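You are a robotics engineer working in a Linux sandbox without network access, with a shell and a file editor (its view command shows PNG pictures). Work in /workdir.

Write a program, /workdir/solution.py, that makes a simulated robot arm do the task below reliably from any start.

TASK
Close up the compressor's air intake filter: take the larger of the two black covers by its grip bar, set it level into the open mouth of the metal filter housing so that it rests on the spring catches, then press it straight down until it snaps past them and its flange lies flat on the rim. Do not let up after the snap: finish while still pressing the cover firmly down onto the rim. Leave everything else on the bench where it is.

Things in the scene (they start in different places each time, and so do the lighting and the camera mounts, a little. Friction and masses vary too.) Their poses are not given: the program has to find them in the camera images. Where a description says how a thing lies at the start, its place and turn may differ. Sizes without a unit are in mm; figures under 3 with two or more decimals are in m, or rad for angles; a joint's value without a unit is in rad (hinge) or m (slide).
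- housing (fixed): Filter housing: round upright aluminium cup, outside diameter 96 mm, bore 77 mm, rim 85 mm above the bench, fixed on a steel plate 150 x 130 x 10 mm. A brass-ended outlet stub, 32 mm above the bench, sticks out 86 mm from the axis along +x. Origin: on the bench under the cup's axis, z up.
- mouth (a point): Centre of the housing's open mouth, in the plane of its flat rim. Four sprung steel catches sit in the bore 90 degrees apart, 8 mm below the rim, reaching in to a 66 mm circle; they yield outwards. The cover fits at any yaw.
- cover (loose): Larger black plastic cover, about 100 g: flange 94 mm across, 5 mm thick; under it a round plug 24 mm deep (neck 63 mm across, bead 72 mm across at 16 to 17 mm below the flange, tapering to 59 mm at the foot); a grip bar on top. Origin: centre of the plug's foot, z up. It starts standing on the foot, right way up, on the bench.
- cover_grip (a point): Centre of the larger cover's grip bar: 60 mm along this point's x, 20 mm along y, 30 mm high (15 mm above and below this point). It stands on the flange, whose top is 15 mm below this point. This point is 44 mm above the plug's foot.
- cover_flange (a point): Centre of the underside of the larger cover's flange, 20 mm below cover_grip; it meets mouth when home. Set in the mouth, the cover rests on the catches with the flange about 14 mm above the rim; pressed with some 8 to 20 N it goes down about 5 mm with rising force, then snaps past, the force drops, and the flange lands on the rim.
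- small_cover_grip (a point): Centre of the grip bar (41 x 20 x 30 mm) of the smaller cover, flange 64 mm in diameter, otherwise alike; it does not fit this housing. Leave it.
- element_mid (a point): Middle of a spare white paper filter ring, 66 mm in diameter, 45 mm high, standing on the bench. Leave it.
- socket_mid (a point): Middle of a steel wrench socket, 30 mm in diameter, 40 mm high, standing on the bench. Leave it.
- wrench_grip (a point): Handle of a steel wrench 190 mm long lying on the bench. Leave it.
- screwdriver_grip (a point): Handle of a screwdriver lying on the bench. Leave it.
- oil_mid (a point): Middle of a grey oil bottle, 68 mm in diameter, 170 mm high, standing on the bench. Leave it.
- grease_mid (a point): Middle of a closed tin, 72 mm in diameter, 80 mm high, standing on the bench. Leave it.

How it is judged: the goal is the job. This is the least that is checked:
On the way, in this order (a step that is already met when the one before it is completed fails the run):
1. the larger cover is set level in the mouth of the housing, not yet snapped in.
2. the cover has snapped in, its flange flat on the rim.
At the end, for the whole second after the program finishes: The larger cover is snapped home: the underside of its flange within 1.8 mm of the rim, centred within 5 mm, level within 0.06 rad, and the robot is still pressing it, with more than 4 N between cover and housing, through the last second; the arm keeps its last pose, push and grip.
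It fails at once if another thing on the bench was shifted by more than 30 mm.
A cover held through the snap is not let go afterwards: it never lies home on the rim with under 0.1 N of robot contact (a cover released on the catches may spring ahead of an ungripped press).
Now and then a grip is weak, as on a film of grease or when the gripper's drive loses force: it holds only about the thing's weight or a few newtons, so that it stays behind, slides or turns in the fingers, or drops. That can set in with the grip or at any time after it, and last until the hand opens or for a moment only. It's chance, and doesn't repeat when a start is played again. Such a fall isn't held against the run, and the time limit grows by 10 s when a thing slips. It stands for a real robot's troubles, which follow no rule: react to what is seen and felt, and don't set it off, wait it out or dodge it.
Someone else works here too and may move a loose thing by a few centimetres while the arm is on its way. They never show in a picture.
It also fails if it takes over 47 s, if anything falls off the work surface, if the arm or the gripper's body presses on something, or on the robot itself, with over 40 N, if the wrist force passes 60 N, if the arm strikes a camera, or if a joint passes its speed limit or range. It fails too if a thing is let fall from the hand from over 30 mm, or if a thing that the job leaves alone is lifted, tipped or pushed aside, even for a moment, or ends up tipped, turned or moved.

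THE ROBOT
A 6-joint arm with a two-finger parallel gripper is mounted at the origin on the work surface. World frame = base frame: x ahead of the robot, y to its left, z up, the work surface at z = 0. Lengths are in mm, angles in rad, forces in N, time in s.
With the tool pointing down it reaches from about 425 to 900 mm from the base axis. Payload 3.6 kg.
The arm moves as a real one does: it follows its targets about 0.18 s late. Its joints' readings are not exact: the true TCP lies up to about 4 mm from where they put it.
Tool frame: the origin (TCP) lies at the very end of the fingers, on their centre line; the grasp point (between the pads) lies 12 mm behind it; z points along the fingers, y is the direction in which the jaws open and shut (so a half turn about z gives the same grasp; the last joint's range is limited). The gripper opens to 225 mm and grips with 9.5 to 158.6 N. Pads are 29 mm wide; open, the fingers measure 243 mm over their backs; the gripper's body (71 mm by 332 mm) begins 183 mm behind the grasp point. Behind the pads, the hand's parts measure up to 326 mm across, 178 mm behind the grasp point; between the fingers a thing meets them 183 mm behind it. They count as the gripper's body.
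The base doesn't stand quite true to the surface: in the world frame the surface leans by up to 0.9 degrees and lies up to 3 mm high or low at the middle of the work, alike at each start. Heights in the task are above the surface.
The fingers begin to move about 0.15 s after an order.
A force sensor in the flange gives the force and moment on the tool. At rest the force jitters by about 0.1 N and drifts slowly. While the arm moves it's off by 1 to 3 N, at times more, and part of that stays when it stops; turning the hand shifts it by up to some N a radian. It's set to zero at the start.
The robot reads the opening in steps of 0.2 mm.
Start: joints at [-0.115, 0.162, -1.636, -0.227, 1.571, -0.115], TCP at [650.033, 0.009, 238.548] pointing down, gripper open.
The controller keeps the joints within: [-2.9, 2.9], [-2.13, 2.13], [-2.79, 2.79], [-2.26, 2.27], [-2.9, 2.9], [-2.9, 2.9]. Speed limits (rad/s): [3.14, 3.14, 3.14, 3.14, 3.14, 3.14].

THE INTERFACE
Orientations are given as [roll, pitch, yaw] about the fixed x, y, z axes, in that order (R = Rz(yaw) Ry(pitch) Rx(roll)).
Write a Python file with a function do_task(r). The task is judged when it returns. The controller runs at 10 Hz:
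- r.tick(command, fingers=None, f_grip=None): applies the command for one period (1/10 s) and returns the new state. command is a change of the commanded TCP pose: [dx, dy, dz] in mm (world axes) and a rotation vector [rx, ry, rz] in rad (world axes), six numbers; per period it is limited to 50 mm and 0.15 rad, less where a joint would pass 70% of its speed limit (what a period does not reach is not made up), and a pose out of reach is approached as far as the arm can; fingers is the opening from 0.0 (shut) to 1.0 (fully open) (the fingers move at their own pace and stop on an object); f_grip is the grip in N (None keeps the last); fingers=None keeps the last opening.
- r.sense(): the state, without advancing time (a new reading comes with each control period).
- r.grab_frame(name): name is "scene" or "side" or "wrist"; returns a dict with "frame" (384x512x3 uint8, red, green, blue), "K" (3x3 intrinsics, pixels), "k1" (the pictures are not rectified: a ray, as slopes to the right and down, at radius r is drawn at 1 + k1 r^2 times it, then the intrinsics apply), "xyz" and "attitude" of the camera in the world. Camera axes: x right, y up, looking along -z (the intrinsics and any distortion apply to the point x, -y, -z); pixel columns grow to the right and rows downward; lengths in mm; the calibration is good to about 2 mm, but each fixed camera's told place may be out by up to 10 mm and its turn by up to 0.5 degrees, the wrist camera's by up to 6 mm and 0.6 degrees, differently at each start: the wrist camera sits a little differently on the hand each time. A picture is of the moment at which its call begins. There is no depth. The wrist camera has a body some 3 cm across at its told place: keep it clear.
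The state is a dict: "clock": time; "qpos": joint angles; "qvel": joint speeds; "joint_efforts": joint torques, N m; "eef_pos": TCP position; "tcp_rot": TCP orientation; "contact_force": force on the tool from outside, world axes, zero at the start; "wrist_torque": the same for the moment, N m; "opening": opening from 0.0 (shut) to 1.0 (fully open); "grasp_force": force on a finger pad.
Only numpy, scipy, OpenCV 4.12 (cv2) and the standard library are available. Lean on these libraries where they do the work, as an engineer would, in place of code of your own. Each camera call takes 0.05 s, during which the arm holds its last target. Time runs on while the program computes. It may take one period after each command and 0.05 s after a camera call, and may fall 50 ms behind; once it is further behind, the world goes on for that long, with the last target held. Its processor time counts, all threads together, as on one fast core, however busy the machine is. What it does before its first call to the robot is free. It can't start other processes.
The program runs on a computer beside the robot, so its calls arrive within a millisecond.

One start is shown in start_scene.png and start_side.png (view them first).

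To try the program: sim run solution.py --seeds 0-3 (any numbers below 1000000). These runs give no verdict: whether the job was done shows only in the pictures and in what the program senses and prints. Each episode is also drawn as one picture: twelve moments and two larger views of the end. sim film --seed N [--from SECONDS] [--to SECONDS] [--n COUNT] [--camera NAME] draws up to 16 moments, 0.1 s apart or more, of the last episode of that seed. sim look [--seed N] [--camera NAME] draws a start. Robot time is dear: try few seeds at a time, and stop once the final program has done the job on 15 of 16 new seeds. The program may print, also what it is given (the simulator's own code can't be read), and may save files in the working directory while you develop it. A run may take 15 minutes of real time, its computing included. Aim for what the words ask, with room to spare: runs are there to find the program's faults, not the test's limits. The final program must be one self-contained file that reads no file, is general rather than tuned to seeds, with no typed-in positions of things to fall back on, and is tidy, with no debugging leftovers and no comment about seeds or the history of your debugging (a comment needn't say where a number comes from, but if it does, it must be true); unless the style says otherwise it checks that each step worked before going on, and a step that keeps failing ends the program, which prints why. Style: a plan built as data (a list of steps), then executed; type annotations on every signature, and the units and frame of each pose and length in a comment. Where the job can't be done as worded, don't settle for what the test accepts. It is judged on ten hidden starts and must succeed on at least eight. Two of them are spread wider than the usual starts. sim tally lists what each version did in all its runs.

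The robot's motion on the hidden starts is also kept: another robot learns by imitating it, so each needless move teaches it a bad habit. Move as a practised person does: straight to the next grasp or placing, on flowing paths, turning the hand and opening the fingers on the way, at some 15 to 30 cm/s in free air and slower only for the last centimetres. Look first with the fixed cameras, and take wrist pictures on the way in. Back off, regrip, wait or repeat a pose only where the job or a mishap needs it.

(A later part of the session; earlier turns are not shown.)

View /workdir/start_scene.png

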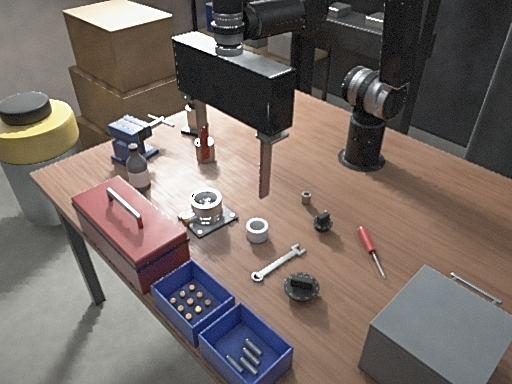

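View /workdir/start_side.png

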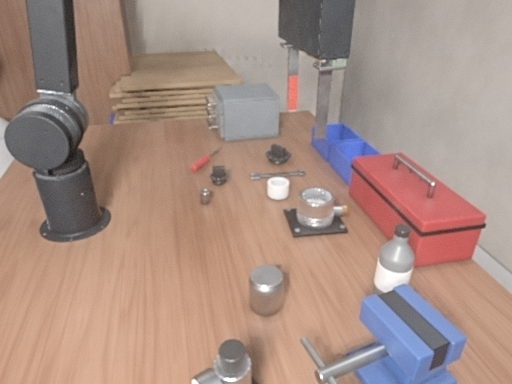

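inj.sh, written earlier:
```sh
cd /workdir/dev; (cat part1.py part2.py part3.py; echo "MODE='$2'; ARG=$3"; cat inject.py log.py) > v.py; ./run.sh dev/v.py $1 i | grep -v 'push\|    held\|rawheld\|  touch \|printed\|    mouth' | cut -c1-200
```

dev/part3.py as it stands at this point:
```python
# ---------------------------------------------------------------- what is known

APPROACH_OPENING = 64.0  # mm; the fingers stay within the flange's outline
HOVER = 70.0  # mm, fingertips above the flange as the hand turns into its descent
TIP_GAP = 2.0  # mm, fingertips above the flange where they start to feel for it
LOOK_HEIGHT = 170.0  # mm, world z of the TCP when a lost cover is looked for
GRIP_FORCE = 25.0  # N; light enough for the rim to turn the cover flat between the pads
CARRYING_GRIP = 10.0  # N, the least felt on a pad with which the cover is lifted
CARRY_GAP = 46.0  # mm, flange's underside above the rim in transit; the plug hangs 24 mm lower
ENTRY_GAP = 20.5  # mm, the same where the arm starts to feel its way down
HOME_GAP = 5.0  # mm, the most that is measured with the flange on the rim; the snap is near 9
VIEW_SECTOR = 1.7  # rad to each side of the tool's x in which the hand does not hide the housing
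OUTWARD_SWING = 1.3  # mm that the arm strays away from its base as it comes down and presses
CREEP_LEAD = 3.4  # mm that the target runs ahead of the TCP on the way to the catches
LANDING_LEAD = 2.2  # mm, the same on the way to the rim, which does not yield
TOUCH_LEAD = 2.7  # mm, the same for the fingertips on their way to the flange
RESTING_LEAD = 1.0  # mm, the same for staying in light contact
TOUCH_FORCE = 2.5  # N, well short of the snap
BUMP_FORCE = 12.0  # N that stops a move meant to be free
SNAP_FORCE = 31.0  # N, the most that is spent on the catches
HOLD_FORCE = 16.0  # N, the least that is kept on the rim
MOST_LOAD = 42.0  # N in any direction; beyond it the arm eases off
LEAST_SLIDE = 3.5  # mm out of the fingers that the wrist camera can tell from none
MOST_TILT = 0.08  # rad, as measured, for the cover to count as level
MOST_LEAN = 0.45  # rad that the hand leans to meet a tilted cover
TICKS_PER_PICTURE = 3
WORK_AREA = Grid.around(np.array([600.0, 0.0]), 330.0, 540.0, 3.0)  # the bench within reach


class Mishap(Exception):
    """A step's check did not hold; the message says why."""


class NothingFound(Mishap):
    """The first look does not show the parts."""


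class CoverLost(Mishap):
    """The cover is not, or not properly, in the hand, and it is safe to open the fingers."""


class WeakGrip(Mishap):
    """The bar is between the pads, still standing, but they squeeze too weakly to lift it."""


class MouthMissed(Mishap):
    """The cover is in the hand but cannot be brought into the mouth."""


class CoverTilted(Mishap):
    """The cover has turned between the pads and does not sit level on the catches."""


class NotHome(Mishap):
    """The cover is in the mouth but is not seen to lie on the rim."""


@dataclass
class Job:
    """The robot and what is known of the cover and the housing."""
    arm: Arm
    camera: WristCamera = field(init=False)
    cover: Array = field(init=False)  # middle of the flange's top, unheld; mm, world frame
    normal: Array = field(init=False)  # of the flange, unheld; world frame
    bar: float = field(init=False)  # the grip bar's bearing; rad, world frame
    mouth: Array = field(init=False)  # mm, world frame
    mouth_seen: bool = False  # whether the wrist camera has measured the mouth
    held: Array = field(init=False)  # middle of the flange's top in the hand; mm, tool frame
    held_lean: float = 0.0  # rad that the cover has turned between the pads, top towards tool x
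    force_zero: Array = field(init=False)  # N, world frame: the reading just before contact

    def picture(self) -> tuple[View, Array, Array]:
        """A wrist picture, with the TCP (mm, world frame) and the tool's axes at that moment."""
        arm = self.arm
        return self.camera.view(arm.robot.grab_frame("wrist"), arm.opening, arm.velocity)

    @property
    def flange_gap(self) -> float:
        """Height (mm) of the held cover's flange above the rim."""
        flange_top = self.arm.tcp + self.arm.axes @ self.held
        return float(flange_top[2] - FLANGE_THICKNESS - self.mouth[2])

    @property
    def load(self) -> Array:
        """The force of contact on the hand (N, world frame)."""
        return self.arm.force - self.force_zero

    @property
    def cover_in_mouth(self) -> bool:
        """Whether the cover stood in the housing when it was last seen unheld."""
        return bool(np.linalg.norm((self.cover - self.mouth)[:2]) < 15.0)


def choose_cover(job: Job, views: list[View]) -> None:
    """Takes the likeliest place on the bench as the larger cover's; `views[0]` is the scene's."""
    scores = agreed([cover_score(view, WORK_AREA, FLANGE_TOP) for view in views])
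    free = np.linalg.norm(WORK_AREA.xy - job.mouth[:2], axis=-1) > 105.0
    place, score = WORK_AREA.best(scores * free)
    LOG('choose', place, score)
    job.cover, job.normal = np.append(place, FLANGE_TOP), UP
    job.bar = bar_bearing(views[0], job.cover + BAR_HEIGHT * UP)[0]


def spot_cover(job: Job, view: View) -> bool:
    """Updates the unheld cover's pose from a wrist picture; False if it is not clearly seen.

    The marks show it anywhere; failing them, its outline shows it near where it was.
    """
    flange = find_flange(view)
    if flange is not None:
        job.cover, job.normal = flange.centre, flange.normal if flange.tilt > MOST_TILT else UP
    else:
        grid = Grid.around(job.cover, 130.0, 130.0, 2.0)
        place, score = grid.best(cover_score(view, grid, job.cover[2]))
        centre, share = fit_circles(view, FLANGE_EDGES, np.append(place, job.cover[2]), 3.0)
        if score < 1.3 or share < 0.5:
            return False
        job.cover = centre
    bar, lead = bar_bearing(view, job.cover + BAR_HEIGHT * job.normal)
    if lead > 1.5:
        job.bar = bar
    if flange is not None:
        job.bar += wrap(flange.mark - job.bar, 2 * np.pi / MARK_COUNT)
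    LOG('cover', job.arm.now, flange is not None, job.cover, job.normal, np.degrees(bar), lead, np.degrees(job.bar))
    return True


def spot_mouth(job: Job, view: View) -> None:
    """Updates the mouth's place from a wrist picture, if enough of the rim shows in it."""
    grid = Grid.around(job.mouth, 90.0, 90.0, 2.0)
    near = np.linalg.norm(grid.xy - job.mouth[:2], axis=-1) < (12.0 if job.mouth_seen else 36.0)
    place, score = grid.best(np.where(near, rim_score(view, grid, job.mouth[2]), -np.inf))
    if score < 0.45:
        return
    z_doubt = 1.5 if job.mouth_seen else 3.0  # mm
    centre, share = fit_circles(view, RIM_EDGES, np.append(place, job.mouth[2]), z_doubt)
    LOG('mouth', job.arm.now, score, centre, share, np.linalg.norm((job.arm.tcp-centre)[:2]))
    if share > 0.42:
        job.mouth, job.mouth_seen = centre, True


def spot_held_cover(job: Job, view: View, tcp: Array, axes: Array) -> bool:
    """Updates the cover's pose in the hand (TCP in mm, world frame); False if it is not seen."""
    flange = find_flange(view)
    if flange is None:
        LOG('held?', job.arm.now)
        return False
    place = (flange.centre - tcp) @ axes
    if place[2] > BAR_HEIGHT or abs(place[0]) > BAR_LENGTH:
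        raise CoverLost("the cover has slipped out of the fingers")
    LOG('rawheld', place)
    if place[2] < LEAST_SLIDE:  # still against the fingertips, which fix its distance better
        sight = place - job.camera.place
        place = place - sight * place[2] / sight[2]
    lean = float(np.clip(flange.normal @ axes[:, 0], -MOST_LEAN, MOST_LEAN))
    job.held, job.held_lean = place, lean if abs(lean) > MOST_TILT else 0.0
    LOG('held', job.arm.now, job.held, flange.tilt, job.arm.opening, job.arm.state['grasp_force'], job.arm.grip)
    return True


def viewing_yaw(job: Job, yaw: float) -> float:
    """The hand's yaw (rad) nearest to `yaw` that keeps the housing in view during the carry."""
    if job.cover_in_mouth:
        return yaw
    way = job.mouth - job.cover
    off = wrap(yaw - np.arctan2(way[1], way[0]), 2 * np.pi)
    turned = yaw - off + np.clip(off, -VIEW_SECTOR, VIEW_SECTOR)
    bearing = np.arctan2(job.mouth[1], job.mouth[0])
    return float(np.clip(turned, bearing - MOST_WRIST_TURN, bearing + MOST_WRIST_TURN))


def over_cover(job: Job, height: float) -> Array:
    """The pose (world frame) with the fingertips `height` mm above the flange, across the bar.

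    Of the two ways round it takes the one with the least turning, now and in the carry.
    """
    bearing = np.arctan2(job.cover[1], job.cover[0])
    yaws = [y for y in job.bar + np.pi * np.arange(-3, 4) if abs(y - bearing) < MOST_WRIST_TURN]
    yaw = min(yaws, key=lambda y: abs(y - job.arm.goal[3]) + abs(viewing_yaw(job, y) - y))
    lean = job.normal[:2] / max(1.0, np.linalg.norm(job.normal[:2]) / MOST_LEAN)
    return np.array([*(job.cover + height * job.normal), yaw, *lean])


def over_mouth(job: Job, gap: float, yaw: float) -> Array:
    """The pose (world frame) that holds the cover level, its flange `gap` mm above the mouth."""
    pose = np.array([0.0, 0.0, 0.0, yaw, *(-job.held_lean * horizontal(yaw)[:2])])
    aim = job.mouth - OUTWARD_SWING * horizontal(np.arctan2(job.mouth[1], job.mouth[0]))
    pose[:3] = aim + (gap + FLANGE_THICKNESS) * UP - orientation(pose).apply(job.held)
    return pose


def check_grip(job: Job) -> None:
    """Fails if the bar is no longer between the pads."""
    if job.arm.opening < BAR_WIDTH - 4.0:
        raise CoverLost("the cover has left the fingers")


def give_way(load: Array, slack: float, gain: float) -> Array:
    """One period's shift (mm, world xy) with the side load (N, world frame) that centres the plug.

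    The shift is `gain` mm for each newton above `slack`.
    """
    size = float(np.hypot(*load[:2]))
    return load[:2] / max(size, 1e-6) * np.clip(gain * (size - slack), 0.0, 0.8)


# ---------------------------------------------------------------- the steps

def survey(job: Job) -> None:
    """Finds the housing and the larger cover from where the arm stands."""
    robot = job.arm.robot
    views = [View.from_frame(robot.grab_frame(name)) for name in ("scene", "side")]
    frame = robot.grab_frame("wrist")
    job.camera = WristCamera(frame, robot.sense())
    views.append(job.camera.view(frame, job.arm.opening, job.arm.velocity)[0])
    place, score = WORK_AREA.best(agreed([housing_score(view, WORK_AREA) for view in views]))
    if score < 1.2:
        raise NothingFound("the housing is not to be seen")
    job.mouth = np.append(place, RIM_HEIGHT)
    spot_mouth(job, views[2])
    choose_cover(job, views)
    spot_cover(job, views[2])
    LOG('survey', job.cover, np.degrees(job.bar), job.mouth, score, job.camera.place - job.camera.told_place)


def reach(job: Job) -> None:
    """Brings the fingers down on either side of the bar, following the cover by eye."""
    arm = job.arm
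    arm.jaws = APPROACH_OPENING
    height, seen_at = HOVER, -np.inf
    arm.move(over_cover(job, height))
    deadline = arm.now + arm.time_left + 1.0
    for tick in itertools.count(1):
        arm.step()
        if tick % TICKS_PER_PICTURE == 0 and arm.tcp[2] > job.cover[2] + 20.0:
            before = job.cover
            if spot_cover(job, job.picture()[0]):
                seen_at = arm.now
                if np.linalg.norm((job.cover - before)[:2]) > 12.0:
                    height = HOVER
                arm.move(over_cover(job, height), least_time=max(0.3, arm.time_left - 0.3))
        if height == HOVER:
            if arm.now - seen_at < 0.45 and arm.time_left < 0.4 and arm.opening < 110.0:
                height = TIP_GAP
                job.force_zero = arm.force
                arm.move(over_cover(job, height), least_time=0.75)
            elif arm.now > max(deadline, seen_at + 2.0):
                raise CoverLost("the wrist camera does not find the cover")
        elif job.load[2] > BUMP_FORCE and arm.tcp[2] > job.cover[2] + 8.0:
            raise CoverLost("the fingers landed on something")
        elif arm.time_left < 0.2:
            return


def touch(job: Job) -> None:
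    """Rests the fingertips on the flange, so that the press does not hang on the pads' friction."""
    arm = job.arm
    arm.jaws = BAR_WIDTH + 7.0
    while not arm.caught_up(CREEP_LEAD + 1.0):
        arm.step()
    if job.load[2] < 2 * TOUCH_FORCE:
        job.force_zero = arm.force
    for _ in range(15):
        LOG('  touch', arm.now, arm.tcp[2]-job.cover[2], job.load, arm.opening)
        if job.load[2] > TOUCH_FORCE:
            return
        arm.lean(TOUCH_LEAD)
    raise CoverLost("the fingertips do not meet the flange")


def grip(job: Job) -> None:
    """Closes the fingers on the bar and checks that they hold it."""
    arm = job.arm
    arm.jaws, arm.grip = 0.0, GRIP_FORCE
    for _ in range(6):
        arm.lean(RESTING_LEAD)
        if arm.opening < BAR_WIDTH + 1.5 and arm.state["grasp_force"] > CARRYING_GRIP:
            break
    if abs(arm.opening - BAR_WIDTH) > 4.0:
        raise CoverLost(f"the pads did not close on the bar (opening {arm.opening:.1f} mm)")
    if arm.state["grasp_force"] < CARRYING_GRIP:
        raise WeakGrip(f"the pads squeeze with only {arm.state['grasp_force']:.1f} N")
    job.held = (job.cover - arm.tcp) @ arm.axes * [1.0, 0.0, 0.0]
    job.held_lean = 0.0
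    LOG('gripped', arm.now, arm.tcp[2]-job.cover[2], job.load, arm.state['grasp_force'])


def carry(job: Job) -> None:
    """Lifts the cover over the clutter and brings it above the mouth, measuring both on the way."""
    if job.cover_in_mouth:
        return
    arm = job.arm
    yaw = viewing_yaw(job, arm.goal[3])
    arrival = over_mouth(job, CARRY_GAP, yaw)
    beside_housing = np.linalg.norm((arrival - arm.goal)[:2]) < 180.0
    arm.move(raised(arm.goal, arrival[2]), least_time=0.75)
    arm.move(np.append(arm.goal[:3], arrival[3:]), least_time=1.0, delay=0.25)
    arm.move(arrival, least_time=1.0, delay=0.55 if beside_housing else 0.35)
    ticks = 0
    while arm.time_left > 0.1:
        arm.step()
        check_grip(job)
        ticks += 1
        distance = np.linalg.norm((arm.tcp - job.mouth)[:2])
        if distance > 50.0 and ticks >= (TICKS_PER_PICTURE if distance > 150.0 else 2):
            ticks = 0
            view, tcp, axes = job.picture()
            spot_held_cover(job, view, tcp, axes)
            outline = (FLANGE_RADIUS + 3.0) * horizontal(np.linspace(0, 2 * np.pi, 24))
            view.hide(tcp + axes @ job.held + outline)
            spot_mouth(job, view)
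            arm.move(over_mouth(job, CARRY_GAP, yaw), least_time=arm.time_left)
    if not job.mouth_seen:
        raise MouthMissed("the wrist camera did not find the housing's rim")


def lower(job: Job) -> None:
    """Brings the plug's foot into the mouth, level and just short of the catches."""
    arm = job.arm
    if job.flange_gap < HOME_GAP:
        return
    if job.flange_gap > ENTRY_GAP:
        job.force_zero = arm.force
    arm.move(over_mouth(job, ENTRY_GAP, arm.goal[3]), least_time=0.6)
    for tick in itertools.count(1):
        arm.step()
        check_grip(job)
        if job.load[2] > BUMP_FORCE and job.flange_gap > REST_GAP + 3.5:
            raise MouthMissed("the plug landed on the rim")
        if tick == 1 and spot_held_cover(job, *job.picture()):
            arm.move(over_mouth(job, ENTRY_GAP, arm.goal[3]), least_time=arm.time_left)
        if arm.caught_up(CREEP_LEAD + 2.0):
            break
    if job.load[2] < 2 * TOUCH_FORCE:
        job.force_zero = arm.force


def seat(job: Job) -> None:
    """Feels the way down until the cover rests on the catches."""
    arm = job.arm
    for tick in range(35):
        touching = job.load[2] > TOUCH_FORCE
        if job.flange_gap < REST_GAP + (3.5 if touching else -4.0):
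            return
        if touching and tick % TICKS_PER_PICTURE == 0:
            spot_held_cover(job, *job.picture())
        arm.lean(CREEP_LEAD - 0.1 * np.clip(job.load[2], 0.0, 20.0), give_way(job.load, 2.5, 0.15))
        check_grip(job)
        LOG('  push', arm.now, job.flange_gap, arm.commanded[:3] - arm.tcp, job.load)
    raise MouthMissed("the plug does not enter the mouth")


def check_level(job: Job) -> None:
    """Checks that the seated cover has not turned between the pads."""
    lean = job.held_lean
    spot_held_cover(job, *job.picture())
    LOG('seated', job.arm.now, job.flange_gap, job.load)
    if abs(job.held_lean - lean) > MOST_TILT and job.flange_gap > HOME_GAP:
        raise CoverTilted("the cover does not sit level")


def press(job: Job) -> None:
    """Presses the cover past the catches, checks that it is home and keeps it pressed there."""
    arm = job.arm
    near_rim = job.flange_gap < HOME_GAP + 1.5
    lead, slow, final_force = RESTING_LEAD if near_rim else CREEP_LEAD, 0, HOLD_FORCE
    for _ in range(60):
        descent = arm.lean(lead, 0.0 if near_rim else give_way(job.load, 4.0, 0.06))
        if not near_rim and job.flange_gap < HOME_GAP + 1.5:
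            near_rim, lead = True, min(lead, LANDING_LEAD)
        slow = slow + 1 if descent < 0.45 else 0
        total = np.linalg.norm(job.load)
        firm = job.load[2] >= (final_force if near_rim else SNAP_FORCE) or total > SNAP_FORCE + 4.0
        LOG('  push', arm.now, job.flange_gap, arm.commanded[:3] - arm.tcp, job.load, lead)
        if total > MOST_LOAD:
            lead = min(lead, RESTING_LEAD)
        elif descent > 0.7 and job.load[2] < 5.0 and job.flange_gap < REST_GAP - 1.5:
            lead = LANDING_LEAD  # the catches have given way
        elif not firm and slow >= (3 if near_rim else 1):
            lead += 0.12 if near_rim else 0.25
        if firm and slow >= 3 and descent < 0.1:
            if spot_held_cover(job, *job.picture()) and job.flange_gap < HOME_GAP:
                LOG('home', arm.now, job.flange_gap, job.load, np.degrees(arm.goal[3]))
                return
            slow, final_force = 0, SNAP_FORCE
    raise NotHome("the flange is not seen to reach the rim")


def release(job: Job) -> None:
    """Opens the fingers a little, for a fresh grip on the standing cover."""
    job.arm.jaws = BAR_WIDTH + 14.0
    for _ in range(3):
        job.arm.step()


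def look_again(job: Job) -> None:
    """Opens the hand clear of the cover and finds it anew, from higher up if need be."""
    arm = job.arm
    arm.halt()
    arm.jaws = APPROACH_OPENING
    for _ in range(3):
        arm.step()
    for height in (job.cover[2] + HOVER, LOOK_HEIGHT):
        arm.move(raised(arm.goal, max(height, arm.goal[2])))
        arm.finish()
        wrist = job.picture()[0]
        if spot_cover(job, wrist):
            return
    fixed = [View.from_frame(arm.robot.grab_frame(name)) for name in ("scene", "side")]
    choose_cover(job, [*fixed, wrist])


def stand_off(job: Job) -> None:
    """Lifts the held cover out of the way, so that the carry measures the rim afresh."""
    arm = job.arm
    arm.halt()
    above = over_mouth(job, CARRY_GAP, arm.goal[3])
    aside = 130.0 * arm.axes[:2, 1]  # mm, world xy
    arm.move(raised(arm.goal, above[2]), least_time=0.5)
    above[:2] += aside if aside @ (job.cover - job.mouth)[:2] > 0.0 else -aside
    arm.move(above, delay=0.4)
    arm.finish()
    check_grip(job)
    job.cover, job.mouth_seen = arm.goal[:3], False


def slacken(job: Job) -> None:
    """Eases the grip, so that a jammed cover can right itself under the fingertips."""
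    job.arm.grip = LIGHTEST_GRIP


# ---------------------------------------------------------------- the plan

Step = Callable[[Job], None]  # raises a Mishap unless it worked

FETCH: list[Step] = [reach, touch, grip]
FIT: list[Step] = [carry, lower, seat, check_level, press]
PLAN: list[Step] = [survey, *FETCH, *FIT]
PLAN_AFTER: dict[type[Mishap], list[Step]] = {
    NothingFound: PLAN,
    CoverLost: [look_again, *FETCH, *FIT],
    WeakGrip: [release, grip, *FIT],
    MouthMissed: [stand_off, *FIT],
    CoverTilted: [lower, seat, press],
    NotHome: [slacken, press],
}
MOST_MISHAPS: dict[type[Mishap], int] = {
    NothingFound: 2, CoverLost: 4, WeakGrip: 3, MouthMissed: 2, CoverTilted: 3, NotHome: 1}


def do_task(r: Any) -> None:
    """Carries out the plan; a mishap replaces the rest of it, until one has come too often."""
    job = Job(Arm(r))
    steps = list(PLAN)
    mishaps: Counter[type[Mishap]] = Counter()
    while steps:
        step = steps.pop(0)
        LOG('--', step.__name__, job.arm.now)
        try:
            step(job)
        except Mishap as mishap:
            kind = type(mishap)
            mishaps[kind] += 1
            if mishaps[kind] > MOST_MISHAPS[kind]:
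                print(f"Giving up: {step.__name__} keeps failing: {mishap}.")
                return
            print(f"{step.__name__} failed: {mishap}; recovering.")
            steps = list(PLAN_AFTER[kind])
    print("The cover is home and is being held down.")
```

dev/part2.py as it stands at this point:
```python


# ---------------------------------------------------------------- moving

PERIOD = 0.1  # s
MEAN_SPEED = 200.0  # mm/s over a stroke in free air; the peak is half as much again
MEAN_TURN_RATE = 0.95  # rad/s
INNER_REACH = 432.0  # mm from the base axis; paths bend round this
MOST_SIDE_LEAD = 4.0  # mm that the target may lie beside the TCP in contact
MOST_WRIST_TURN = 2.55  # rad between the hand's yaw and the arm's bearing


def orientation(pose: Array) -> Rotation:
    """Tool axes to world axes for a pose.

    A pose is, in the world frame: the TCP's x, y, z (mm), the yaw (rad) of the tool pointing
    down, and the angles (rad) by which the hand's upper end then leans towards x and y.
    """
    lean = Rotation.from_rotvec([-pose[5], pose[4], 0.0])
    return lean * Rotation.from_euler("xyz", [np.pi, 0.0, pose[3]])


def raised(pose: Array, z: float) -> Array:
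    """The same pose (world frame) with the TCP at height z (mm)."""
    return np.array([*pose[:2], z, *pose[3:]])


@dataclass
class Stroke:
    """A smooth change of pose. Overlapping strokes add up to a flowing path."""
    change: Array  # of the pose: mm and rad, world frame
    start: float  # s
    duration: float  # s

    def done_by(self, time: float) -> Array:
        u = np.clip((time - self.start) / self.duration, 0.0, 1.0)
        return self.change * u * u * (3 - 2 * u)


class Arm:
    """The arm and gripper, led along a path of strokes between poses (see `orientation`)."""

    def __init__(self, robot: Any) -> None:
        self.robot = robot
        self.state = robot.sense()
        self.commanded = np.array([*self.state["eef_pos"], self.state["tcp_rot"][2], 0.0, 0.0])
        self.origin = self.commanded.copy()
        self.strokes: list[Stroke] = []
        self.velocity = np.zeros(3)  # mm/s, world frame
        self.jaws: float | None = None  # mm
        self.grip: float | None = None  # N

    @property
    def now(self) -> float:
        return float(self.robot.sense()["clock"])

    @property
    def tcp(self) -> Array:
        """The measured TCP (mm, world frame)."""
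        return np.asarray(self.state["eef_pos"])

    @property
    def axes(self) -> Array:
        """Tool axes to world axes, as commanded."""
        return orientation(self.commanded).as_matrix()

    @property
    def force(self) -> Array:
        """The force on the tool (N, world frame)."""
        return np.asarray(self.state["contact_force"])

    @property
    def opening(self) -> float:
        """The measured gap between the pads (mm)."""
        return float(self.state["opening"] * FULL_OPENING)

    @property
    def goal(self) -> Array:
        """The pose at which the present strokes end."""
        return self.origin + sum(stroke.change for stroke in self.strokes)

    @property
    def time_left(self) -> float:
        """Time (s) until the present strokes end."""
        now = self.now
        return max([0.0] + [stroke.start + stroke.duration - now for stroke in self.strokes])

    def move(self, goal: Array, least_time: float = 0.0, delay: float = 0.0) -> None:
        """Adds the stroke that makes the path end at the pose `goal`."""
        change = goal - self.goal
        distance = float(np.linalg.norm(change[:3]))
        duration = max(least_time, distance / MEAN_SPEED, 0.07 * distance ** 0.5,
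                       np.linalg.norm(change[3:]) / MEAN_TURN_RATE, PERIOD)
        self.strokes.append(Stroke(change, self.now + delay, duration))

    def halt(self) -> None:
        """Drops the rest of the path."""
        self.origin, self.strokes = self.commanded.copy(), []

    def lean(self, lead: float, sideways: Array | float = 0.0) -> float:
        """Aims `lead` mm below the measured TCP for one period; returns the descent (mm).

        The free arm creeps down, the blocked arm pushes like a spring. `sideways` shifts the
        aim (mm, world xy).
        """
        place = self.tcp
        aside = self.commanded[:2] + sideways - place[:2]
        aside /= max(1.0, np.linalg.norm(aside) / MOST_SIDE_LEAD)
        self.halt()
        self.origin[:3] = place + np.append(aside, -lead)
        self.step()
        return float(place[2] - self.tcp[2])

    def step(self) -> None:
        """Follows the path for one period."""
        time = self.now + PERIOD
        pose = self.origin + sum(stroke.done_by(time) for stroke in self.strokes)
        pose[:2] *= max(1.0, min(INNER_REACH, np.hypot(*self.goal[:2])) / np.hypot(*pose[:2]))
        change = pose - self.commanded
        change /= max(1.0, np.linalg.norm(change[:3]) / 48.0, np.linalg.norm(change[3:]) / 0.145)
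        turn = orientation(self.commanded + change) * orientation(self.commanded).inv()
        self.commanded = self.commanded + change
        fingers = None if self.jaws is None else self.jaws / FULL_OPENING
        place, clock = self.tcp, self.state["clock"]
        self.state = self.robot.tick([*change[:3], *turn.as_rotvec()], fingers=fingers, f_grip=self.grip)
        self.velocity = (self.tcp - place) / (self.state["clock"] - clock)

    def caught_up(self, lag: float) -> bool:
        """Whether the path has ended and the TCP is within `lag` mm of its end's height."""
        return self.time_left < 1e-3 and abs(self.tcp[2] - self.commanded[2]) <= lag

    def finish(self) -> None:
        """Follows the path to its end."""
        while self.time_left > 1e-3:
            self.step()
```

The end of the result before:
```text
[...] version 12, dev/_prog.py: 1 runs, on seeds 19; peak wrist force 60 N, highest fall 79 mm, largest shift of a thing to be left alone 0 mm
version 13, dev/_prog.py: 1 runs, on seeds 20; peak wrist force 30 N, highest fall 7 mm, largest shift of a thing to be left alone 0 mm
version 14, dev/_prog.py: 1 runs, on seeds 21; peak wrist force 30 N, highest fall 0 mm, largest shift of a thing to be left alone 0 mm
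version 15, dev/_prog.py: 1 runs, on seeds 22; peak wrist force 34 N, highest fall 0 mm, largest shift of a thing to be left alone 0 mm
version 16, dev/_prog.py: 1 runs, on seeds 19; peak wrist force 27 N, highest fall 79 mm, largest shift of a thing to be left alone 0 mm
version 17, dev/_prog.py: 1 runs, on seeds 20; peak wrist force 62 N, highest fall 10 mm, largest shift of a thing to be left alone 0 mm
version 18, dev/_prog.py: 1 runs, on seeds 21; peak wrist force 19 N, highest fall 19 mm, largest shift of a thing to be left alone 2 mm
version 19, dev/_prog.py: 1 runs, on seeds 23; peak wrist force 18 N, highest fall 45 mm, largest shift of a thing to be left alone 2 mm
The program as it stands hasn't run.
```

```bash
cd /workdir/dev; python3 - <<'P'
s=open('part3.py').read()
s=s.replace("GRIP_FORCE = 25.0  # N; light enough for the rim to turn the cover flat between the pads",
"GRIP_FORCE = 18.0  # N; light, so that a jammed cover slides or turns between the pads")
s=s.replace("BUMP_FORCE = 12.0","BUMP_FORCE = 10.0")
s=s.replace("""arm.tcp[2] > job.cover[2] + 8.0:
            raise""","""arm.tcp[2] > job.cover[2] + 8.0:
            arm.recoil()
            raise""")
s=s.replace("""job.flange_gap > REST_GAP + 3.5:
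            raise MouthMissed("the plug landed on the rim")
        if tick == 1 and""","""job.flange_gap > REST_GAP + 3.5:
            arm.recoil()
            raise MouthMissed("the plug landed on the rim")
        if tick in (1, 3) and""")
open('part3.py','w').write(s)
s=open('part2.py').read()
s=s.replace('''    def step(self) -> None:''','''    def recoil(self) -> None:
        """Stops a descent at once, by aiming a little above the measured TCP."""
        self.lean(-RECOIL)

    def step(self) -> None:''')
s=s.replace("MOST_WRIST_TURN =","RECOIL = 4.0  # mm that the arm backs up from a bump\nMOST_WRIST_TURN =")
open('part2.py','w').write(s)
P
bash inj.sh 20 drop 25
```

```text
seed 20: ran (16.57 s, 0.17 s of it while the program computed)
  peaks (forces smoothed over 0.04 s; joint_speed as a share of its limit): {'wrist_N': 47.05, 'joint_speed': 0.28}; upsets: ['cover was moved 26 mm at 1.3 s']
    -- survey 0.0
    choose [426.0, 243.0] 4.11
    survey [426.0, 243.0, 29.0] 45.0 [566.68, -137.72, 81.16] 3.93 [0.43, -1.46, 1.97]
    -- reach 0.32
    cover 1.38 True [394.6, 266.64, 27.15] [0.0, 0.0, 1.0] 48.0 2.45 50.94
    cover 1.72 True [398.47, 263.15, 30.23] [0.0, 0.0, 1.0] 48.0 2.21 50.32
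    cover 2.08 True [399.02, 262.31, 27.84] [0.0, 0.0, 1.0] 51.0 2.67 50.84
    cover 2.42 True [399.23, 262.77, 28.81] [0.0, 0.0, 1.0] 51.0 3.09 50.85
    -- touch 2.52
    -- grip 3.32
    gripped 3.62 0.59 [0.64, -1.26, 10.35] 18.76
    -- carry 3.62
    INJECT drop 6.08 22.27
    -- lower 6.08
    -- seat 7.08
    -- check_level 8.48
    seated 8.52 17.19 [0.54, 0.34, 4.03]
    -- press 8.52
    home 14.28 1.46 [-6.62, 2.1, 40.31] 30.09
    The cover is home and is being held down.
    after 15.28 [5.81, -6.12, 30.31]
    ID 58013a
seed 20 drawn, picture: /workdir/pics/film_76_20.png
1 run
```

```bash
cd /workdir; grep -A200 'INJECT' log.txt | cut -c1-140
```

View /workdir/pics/film_76_20.png

```text
    INJECT drop 6.08 22.27
    -- lower 6.08
    rawheld [0.04, -0.64, 1.28]
    held 6.22 [0.42, -0.56, 0.0] 0.0 19.89 17.91 18.0
    rawheld [-1.61, 5.9, 23.1]
    held 6.48 [-1.61, 5.9, 23.1] 0.24 25.88 0.65 18.0
    -- seat 7.08
      push 7.18 17.51 [0.62, 0.98, -4.86] [-0.46, 0.14, 1.72]
      push 7.28 18.03 [-0.31, 0.71, -3.75] [-0.4, 0.31, 0.38]
      push 7.38 19.74 [-2.94, 1.35, -5.07] [0.56, -0.33, 2.1]
      push 7.48 18.96 [-2.4, 0.92, -2.41] [-0.42, 0.17, 0.63]
      push 7.58 18.63 [-2.08, 0.67, -3.01] [0.18, 0.02, 0.75]
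      push 7.68 18.19 [-1.63, 0.48, -2.89] [0.12, -0.27, 0.56]
      push 7.78 17.61 [-1.02, 0.24, -2.76] [-0.29, 0.09, 0.64]
      push 7.88 16.82 [-0.42, 0.04, -2.55] [0.21, 0.19, 0.97]
      push 7.98 15.73 [-0.2, -0.04, -2.22] [0.18, -0.18, 0.72]
      push 8.07 14.84 [-0.29, -0.02, -2.43] [-0.09, 0.17, 0.89]
      push 8.18 13.75 [-0.26, -0.01, -2.22] [0.3, 0.13, 0.7]
      push 8.28 12.73 [-0.27, -0.01, -2.31] [-0.19, -0.05, 1.14]
      push 8.38 11.72 [-0.32, -0.01, -2.28] [0.17, -0.07, 1.27]
      push 8.48 10.92 [-0.56, 0.08, -2.47] [0.54, 0.34, 4.03]
    -- check_level 8.48
    rawheld [-3.41, 6.76, 16.83]
    held 8.52 [-3.41, 6.76, 16.83] 0.31 22.79 16.29 18.0
    seated 8.52 17.19 [0.54, 0.34, 4.03]
    -- press 8.52
      push 8.62 16.6 [-1.21, 0.3, -2.81] [0.5, 0.71, 9.25] 3.4
      push 8.72 16.24 [-1.6, 0.41, -3.04] [0.75, 2.04, 11.24] 3.4
      push 8.82 15.9 [-1.93, 0.53, -3.3] [1.88, 2.28, 13.1] 3.65
      push 8.93 15.56 [-2.24, 0.62, -3.57] [1.84, 3.11, 14.67] 3.9
      push 9.02 15.26 [-2.54, 0.7, -3.85] [2.76, 3.93, 15.24] 4.15
      push 9.12 14.93 [-2.75, 0.84, -4.07] [2.65, 4.9, 17.04] 4.4
      push 9.22 14.58 [-2.94, 0.86, -4.29] [2.15, 4.3, 18.66] 4.65
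      push 9.32 14.13 [-3.07, 0.78, -4.46] [1.74, 4.73, 19.36] 4.9
      push 9.43 13.73 [-3.23, 0.78, -4.75] [0.39, 5.81, 23.46] 5.15
      push 9.52 13.29 [-3.38, 0.8, -4.96] [-2.86, 7.21, 28.23] 5.4
      push 9.62 12.83 [-3.55, 0.93, -5.19] [-4.22, 7.75, 29.75] 5.65
      push 9.72 10.52 [-2.12, 0.66, -3.34] [1.61, 0.87, 8.32] 5.65
      push 9.82 9.66 [-2.04, 0.59, -4.79] [1.2, 3.71, 13.76] 5.65
      push 9.93 8.63 [-2.25, 0.74, -4.62] [2.68, -0.02, 10.15] 5.65
      push 10.02 6.98 [-1.78, 0.86, -4.0] [2.9, -3.03, 8.61] 5.65
      push 10.12 5.91 [-1.87, 1.05, -4.58] [4.11, -4.9, 6.51] 2.2
      push 10.22 5.09 [-2.11, 1.48, -1.38] [5.75, -5.17, 7.35] 2.2
      push 10.32 5.06 [-2.14, 1.5, -2.17] [5.28, -5.6, 5.35] 2.2
      push 10.42 5.07 [-2.13, 1.49, -2.2] [5.38, -5.61, 5.33] 2.2
      push 10.52 5.06 [-2.13, 1.5, -2.2] [5.5, -5.1, 5.2] 2.2
      push 10.62 5.03 [-2.12, 1.49, -2.29] [5.5, -5.03, 5.6] 2.32
      push 10.72 5.04 [-2.12, 1.49, -2.45] [5.38, -4.97, 5.26] 2.44
      push 10.82 5.07 [-2.14, 1.5, -2.58] [4.97, -4.94, 5.83] 2.56
      push 10.92 5.07 [-2.15, 1.48, -2.68] [5.37, -5.1, 5.59] 2.68
      push 11.02 5.06 [-2.14, 1.48, -2.79] [5.48, -4.86, 5.8] 2.8
      push 11.12 5.06 [-2.14, 1.49, -2.92] [5.54, -5.37, 5.63] 2.92
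      push 11.22 5.01 [-2.18, 1.51, -2.98] [5.13, -4.89, 6.89] 3.04
      push 11.32 4.85 [-2.29, 1.53, -3.01] [5.09, -4.84, 8.54] 3.16
      push 11.42 4.71 [-2.41, 1.58, -3.14] [4.86, -4.6, 9.03] 3.28
      push 11.52 4.62 [-2.55, 1.64, -3.31] [4.26, -4.83, 8.88] 3.4
      push 11.62 4.43 [-2.62, 1.73, -3.33] [5.73, -4.97, 9.86] 3.52
      push 11.72 4.29 [-2.69, 1.85, -3.5] [5.61, -5.45, 10.16] 3.64
      push 11.82 4.11 [-2.76, 1.96, -3.59] [5.85, -5.94, 10.24] 3.76
      push 11.92 3.95 [-2.83, 2.05, -3.71] [5.94, -6.37, 9.81] 3.88
      push 12.02 3.78 [-2.94, 2.18, -3.83] [6.23, -6.76, 10.58] 4.0
      push 12.12 3.61 [-3.01, 2.3, -3.95] [6.69, -7.15, 11.14] 4.12
      push 12.22 3.44 [-3.11, 2.42, -4.07] [6.32, -7.63, 10.83] 4.24
      push 12.32 3.23 [-3.17, 2.56, -4.15] [6.33, -8.25, 11.91] 4.36
      push 12.42 3.07 [-3.21, 2.63, -4.31] [6.72, -8.53, 12.24] 4.48
      push 12.52 2.85 [-3.19, 2.68, -4.38] [5.78, -9.0, 11.99] 4.6
      push 12.62 2.64 [-3.19, 2.74, -4.51] [6.45, -9.29, 12.99] 4.72
      push 12.72 2.39 [-3.17, 2.77, -4.59] [6.22, -9.85, 13.02] 4.84
      push 12.82 2.13 [-3.2, 2.81, -4.7] [6.0, -9.75, 13.32] 4.96
      push 12.92 1.85 [-3.21, 2.83, -4.8] [6.0, -10.54, 13.96] 5.08
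      push 13.02 1.47 [-3.1, 2.9, -4.83] [5.57, -10.82, 13.77] 5.2
      push 13.12 1.14 [-3.14, 2.96, -4.99] [4.26, -11.22, 15.0] 5.32
      push 13.22 0.81 [-3.14, 2.95, -5.1] [2.79, -11.62, 16.84] 5.44
      push 13.32 0.43 [-3.13, 2.97, -5.07] [1.52, -11.17, 19.07] 5.44
      push 13.42 0.08 [-3.1, 2.94, -5.09] [0.62, -11.55, 21.06] 5.44
      push 13.52 -0.28 [-3.06, 2.99, -5.08] [-0.83, -12.22, 22.27] 5.44
      push 13.62 -0.56 [-3.05, 2.94, -5.15] [-4.33, -8.51, 28.53] 5.44
      push 13.72 -0.67 [-3.14, 2.81, -5.33] [-8.22, -4.45, 35.96] 5.44
      push 13.82 -0.78 [-3.26, 2.66, -5.33] [-8.12, -0.41, 38.37] 5.44
      push 13.92 -0.96 [-3.29, 2.54, -5.27] [-8.06, 2.22, 41.02] 5.44
      push 14.02 -1.18 [-3.3, 2.35, -5.21] [-7.73, 2.44, 41.48] 5.44
      push 14.12 -1.3 [-3.32, 2.28, -0.89] [-6.95, 1.86, 39.95] 1.0
      push 14.22 -1.29 [-3.31, 2.27, -1.01] [-6.62, 2.1, 40.31] 1.0
    rawheld [-3.28, -1.07, 14.08]
    held 14.28 [-3.28, -1.07, 14.08] 0.0 20.08 18.26 18.0
    home 14.28 1.46 [-6.62, 2.1, 40.31] 30.09
    The cover is home and is being held down.
    after 15.28 [5.81, -6.12, 30.31]
    ID 58013a
seed 20 drawn, picture: /workdir/pics/film_76_20.png
1 run
```

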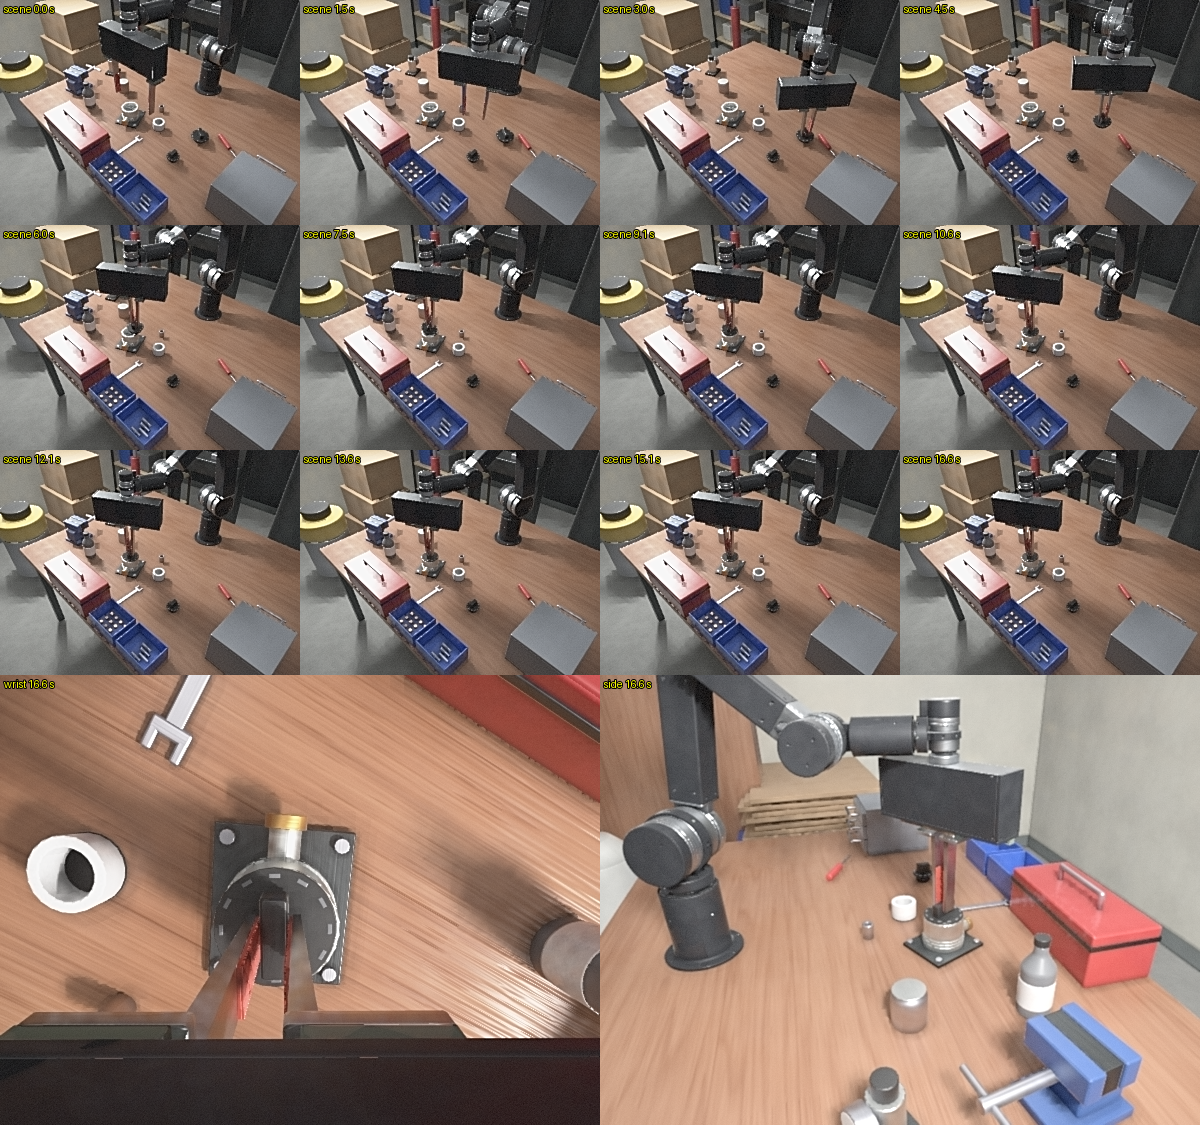

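```bash
cd /workdir/dev; python3 - <<'P'
s=open('part3.py').read()
s=s.replace('''    """Checks that the seated cover has not turned between the pads."""''','''    """Checks that the seated cover has neither turned between the pads nor prised them apart."""''')
s=s.replace('''    if abs(job.held_lean - lean) > MOST_TILT and job.flange_gap > HOME_GAP:
        raise CoverTilted("the cover does not sit level")
''','''    if job.flange_gap < HOME_GAP:
        return
    if job.arm.opening > BAR_WIDTH + 2.0:
        raise CoverLost("the cover sits askew between the pads")
    if abs(job.held_lean - lean) > MOST_TILT:
        raise CoverTilted("the cover does not sit level")
''')
s=s.replace("CoverTilted: [lower, seat, press]","CoverTilted: [lower, seat, check_level, press]")
open('part3.py','w').write(s)
s=open('inject.py').read()
s+='''
if MODE=='tilt':
    _oc=over_cover
    def over_cover(job,h):
        p=_oc(job,h)
        if not _st['done']:
            p[4:]+=ARG*horizontal(p[3])[:2]
        return p
    _sh=spot_held_cover
    def spot_held_cover(job,*a):
        ok=_sh(job,*a)
        if not _st['done']: job.held_lean=0.0
        return ok
    _cl=check_level
    def check_level(job):
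        _st['done']=True; _cl(job)
    _gr=grip
    def grip(job):
        if not _st['n']:
            _st['n']=1; job.arm.jaws=0.; job.arm.grip=18.
            raise WeakGrip('injected')
        _gr(job)
    for _l in [PLAN,*PLAN_AFTER.values()]:
        _l[:]=[check_level if f is _cl else grip if f is _gr else f for f in _l]
'''
open('inject.py','w').write(s)
P
bash inj.sh 20 drop 25; bash inj.sh 24 tilt 0.2; grep -A200 'gripped' ../log.txt | cut -c1-140
```

```text
seed 20: ran (17.06 s, 0.21 s of it while the program computed)
  peaks (forces smoothed over 0.04 s; joint_speed as a share of its limit): {'wrist_N': 46.79, 'joint_speed': 0.28}; upsets: ['cover was moved 26 mm at 1.3 s']
    -- survey 0.0
    choose [426.0, 243.0] 4.11
    survey [426.0, 243.0, 29.0] 45.0 [566.68, -137.72, 81.16] 3.93 [0.43, -1.46, 1.97]
    -- reach 0.36
    cover 1.76 True [398.4, 263.4, 31.12] [0.0, 0.0, 1.0] 51.0 2.0 50.46
    cover 2.11 True [398.85, 262.56, 27.89] [0.0, 0.0, 1.0] 51.0 2.15 50.33
    cover 2.46 True [399.22, 262.6, 28.78] [0.0, 0.0, 1.0] 51.0 2.77 50.71
    -- touch 2.56
    -- grip 3.56
    gripped 3.86 0.6 [0.15, -1.8, 13.93] 20.97
    -- carry 3.86
    INJECT drop 6.31 22.01
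    -- lower 6.31
    -- seat 7.31
    -- check_level 8.81
    seated 8.86 16.79 [0.57, 0.72, 7.57]
    check_level failed: the cover sits askew between the pads; recovering.
    -- look_again 8.86
    cover 9.31 True [565.53, -135.68, 94.99] [-0.06, 0.18, 0.98] 30.0 1.74 31.08
    -- reach 9.31
    cover 9.66 True [565.89, -135.85, 95.61] [-0.09, 0.17, 0.98] 30.0 1.58 31.16
    cover 10.01 True [565.64, -136.01, 95.54] [-0.09, 0.17, 0.98] 30.0 2.61 31.37
    cover 10.36 True [565.9, -135.95, 97.56] [-0.09, 0.16, 0.98] 30.0 2.57 31.19
    -- touch 10.56
    -- grip 11.36
    gripped 11.66 -1.36 [-1.22, -0.56, 3.35] 20.17
    -- carry 11.66
    -- lower 11.66
    -- seat 12.36
    -- check_level 12.46
    seated 12.51 16.85 [-2.79, 2.2, 4.04]
    -- press 12.51
    home 14.76 2.94 [-9.89, 5.46, 20.69] 31.19
    The cover is home and is being held down.
    after 15.76 [-8.54, 0.24, 21.94]
    ID 58013a
seed 20 drawn, picture: /workdir/pics/film_77_20.png
1 run
seed 24: ran (13.98 s, 0.18 s of it while the program computed)
  peaks (forces smoothed over 0.04 s; joint_speed as a share of its limit): {'wrist_N': 28.7, 'joint_speed': 0.42}; upsets: ['cover was moved 35 mm at 0.8 s']
    -- survey 0.0
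    choose [600.0, 126.0] 6.25
    cover 0.33 True [592.19, 126.93, 23.91] [0.0, 0.0, 1.0] 138.0 2.81 136.87
    survey [592.19, 126.93, 23.91] 136.87 [587.69, -101.56, 81.58] 3.69 [-5.1, 3.58, -2.32]
    -- reach 0.33
    cover 0.68 True [592.43, 126.63, 24.31] [0.0, 0.0, 1.0] 138.0 2.77 137.01
    cover 1.03 True [581.85, 91.9, 25.99] [0.0, 0.0, 1.0] 138.0 2.99 136.84
    cover 1.38 True [582.98, 92.03, 26.91] [0.0, 0.0, 1.0] 135.0 2.55 136.72
    cover 1.73 True [582.77, 92.74, 26.63] [0.0, 0.0, 1.0] 138.0 2.47 136.77
    cover 2.08 True [582.58, 92.43, 27.8] [0.0, 0.0, 1.0] 138.0 2.28 136.81
    -- touch 2.18
    -- grip 2.68
    grip failed: injected; recovering.
    -- release 2.68
    -- grip 2.98
    gripped 3.28 2.43 [-0.03, -1.04, 9.86] 33.41
    -- carry 3.28
    carry failed: the cover has left the fingers; recovering.
    -- look_again 3.83
    cover 4.28 True [582.26, 92.32, 25.09] [0.0, 0.0, 1.0] 138.0 3.06 137.06
    -- reach 4.28
    cover 4.63 True [582.22, 91.94, 25.83] [0.0, 0.0, 1.0] 138.0 2.79 137.14
    cover 4.98 True [582.01, 91.55, 26.75] [0.0, 0.0, 1.0] 138.0 2.73 136.98
    cover 5.33 True [582.21, 91.36, 28.22] [0.0, 0.0, 1.0] 138.0 2.16 137.1
    -- touch 5.53
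    -- grip 5.83
    gripped 6.13 2.09 [-0.24, -0.22, 6.16] 22.46
    -- carry 6.13
    -- lower 7.43
    -- seat 8.13
    -- check_level 9.13
    seated 9.18 16.36 [-1.28, -1.1, 4.01]
    check_level failed: the cover does not sit level; recovering.
    -- lower 9.18
    -- seat 9.78
    -- check_level 9.88
    seated 9.93 13.39 [1.25, 1.33, 5.78]
    -- press 9.93
    home 11.68 3.12 [-8.45, 0.71, 17.33] -42.9
    The cover is home and is being held down.
    after 12.68 [-4.61, 0.62, 19.59]
    ID 127702
seed 24 drawn, picture: /workdir/pics/film_78_24.png
1 run
    gripped 3.28 2.43 [-0.03, -1.04, 9.86] 33.41
    -- carry 3.28
    rawheld [5.59, -4.98, 5.74]
    held 3.63 [5.59, -4.98, 5.74] 0.0 28.58 0.0 18.0
    mouth 3.63 0.52 [588.68, -103.19, 81.35] 0.38 196.93
    carry failed: the cover has left the fingers; recovering.
    -- look_again 3.83
    cover 4.28 True [582.26, 92.32, 25.09] [0.0, 0.0, 1.0] 138.0 3.06 137.06
    -- reach 4.28
    cover 4.63 True [582.22, 91.94, 25.83] [0.0, 0.0, 1.0] 138.0 2.79 137.14
    cover 4.98 True [582.01, 91.55, 26.75] [0.0, 0.0, 1.0] 138.0 2.73 136.98
    cover 5.33 True [582.21, 91.36, 28.22] [0.0, 0.0, 1.0] 138.0 2.16 137.1
    -- touch 5.53
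      touch 5.63 3.33 [0.0, 0.0, 0.0] 63.92
      touch 5.73 2.91 [-0.51, -0.4, 0.88] 61.03
      touch 5.83 2.2 [-0.01, 0.94, 2.94] 49.44
    -- grip 5.83
    gripped 6.13 2.09 [-0.24, -0.22, 6.16] 22.46
    -- carry 6.13
    rawheld [-0.01, -0.58, 3.19]
    held 6.48 [0.85, -0.34, 0.0] 0.0 19.89 22.25 18.0
    mouth 6.48 0.53 [588.71, -103.16, 81.35] 0.4 195.64
    rawheld [-0.23, -0.64, 3.48]
    held 6.83 [0.71, -0.37, -0.0] 0.0 19.89 22.26 18.0
    mouth 6.83 0.8 [588.83, -102.0, 80.89] 0.54 185.42
    rawheld [-0.14, -0.58, 3.4]
    held 7.08 [0.78, -0.32, 0.0] 0.07 19.89 22.26 18.0
    mouth 7.08 1.18 [588.55, -100.25, 80.96] 0.86 134.33
    rawheld [-0.14, -0.57, 3.3]
    held 7.33 [0.75, -0.31, 0.0] 0.14 19.89 22.25 18.0
    mouth 7.33 0.91 [588.6, -99.33, 82.12] 0.53 65.88
    -- lower 7.43
    rawheld [-0.11, -0.56, 3.31]
    held 7.58 [0.79, -0.31, 0.0] 0.18 19.89 22.25 18.0
    rawheld [-0.24, -0.63, 3.54]
    held 7.83 [-0.24, -0.63, 3.54] 0.18 19.89 22.25 18.0
    -- seat 8.13
      push 8.23 21.79 [-0.3, -0.17, -2.14] [0.82, -0.12, 0.33]
      push 8.33 20.94 [-0.43, -0.03, -2.53] [0.38, 0.06, 0.61]
      push 8.43 19.86 [-0.39, 0.02, -2.26] [0.34, 0.18, 0.65]
      push 8.53 18.84 [-0.35, 0.04, -2.31] [0.33, -0.13, 0.41]
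      push 8.63 17.82 [-0.34, 0.03, -2.34] [0.67, 0.18, 0.34]
      push 8.73 16.79 [-0.34, 0.05, -2.33] [0.76, -0.17, 0.51]
      push 8.83 15.72 [-0.31, 0.03, -2.28] [1.04, -0.4, 0.59]
      push 8.93 14.69 [-0.32, 0.01, -2.31] [0.73, -0.37, 0.56]
      push 9.03 13.67 [-0.32, 0.05, -2.32] [0.67, -0.41, 0.73]
      push 9.13 12.82 [-0.41, 0.35, -2.48] [-1.28, -1.1, 4.01]
    -- check_level 9.13
    rawheld [-0.08, -0.58, 3.34]
    held 9.18 [0.82, -0.33, 0.0] 0.19 19.89 22.31 18.0
    seated 9.18 16.36 [-1.28, -1.1, 4.01]
    check_level failed: the cover does not sit level; recovering.
    -- lower 9.18
    rawheld [-0.17, -0.61, 3.38]
    held 9.33 [0.74, -0.35, 0.0] 0.19 19.89 22.74 18.0
    rawheld [-0.08, -0.6, 3.4]
    held 9.58 [0.83, -0.34, 0.0] 0.16 19.89 22.77 18.0
    -- seat 9.78
      push 9.88 16.86 [0.9, 1.82, -4.28] [1.25, 1.33, 5.78]
    -- check_level 9.88
    rawheld [-0.39, -0.66, 3.78]
    held 9.93 [-0.39, -0.66, 3.78] 0.0 19.89 22.83 18.0
    seated 9.93 13.39 [1.25, 1.33, 5.78]
    -- press 9.93
      push 10.03 10.41 [0.28, 1.63, -0.42] [-1.12, 3.21, 12.76] 3.4
      push 10.13 8.9 [0.52, 1.38, -1.89] [1.27, 3.42, 4.57] 3.4
      push 10.23 7.32 [0.83, 1.05, -0.62] [8.47, -0.46, 4.49] 2.2
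      push 10.33 6.47 [1.24, 0.99, -1.35] [9.39, -0.8, 4.71] 2.2
      push 10.43 5.57 [1.07, 1.06, -1.3] [3.85, 1.12, 2.91] 2.2
      push 10.53 4.67 [0.93, 1.09, -1.3] [-0.26, 2.35, 1.16] 2.2
      push 10.63 4.04 [0.65, 1.22, -1.57] [-3.1, 3.15, 0.12] 2.2
      push 10.73 3.57 [0.05, 1.0, -1.73] [-3.59, 2.07, 0.66] 2.2
      push 10.83 2.93 [-0.13, 1.19, -1.56] [-3.69, 1.15, 0.16] 2.2
      push 10.93 2.41 [-0.25, 1.09, -1.67] [-3.3, 0.51, 0.41] 2.2
      push 11.03 1.8 [-0.24, 1.01, -1.6] [-3.87, 0.4, 0.7] 2.2
      push 11.13 1.24 [-0.31, 0.67, -1.64] [-3.59, 0.56, 0.92] 2.2
      push 11.23 0.67 [-0.38, 0.48, -1.63] [-3.47, 0.36, 1.29] 2.2
      push 11.33 0.09 [-0.34, 0.46, -1.62] [-4.02, -0.01, 1.66] 2.2
      push 11.43 -0.25 [-0.51, 0.49, -1.86] [-6.05, 0.23, 8.6] 2.2
      push 11.53 -0.32 [-0.99, 0.56, -2.13] [-7.45, 0.16, 14.31] 2.2
      push 11.63 -0.37 [-1.34, 0.58, -2.16] [-8.45, 0.71, 17.33] 2.2
    rawheld [-0.15, -0.62, 3.3]
    held 11.68 [0.74, -0.37, 0.0] 0.0 19.89 19.82 18.0
    home 11.68 3.12 [-8.45, 0.71, 17.33] -42.9
    The cover is home and is being held down.
    after 12.68 [-4.61, 0.62, 19.59]
    ID 127702
seed 24 drawn, picture: /workdir/pics/film_78_24.png
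1 run
```

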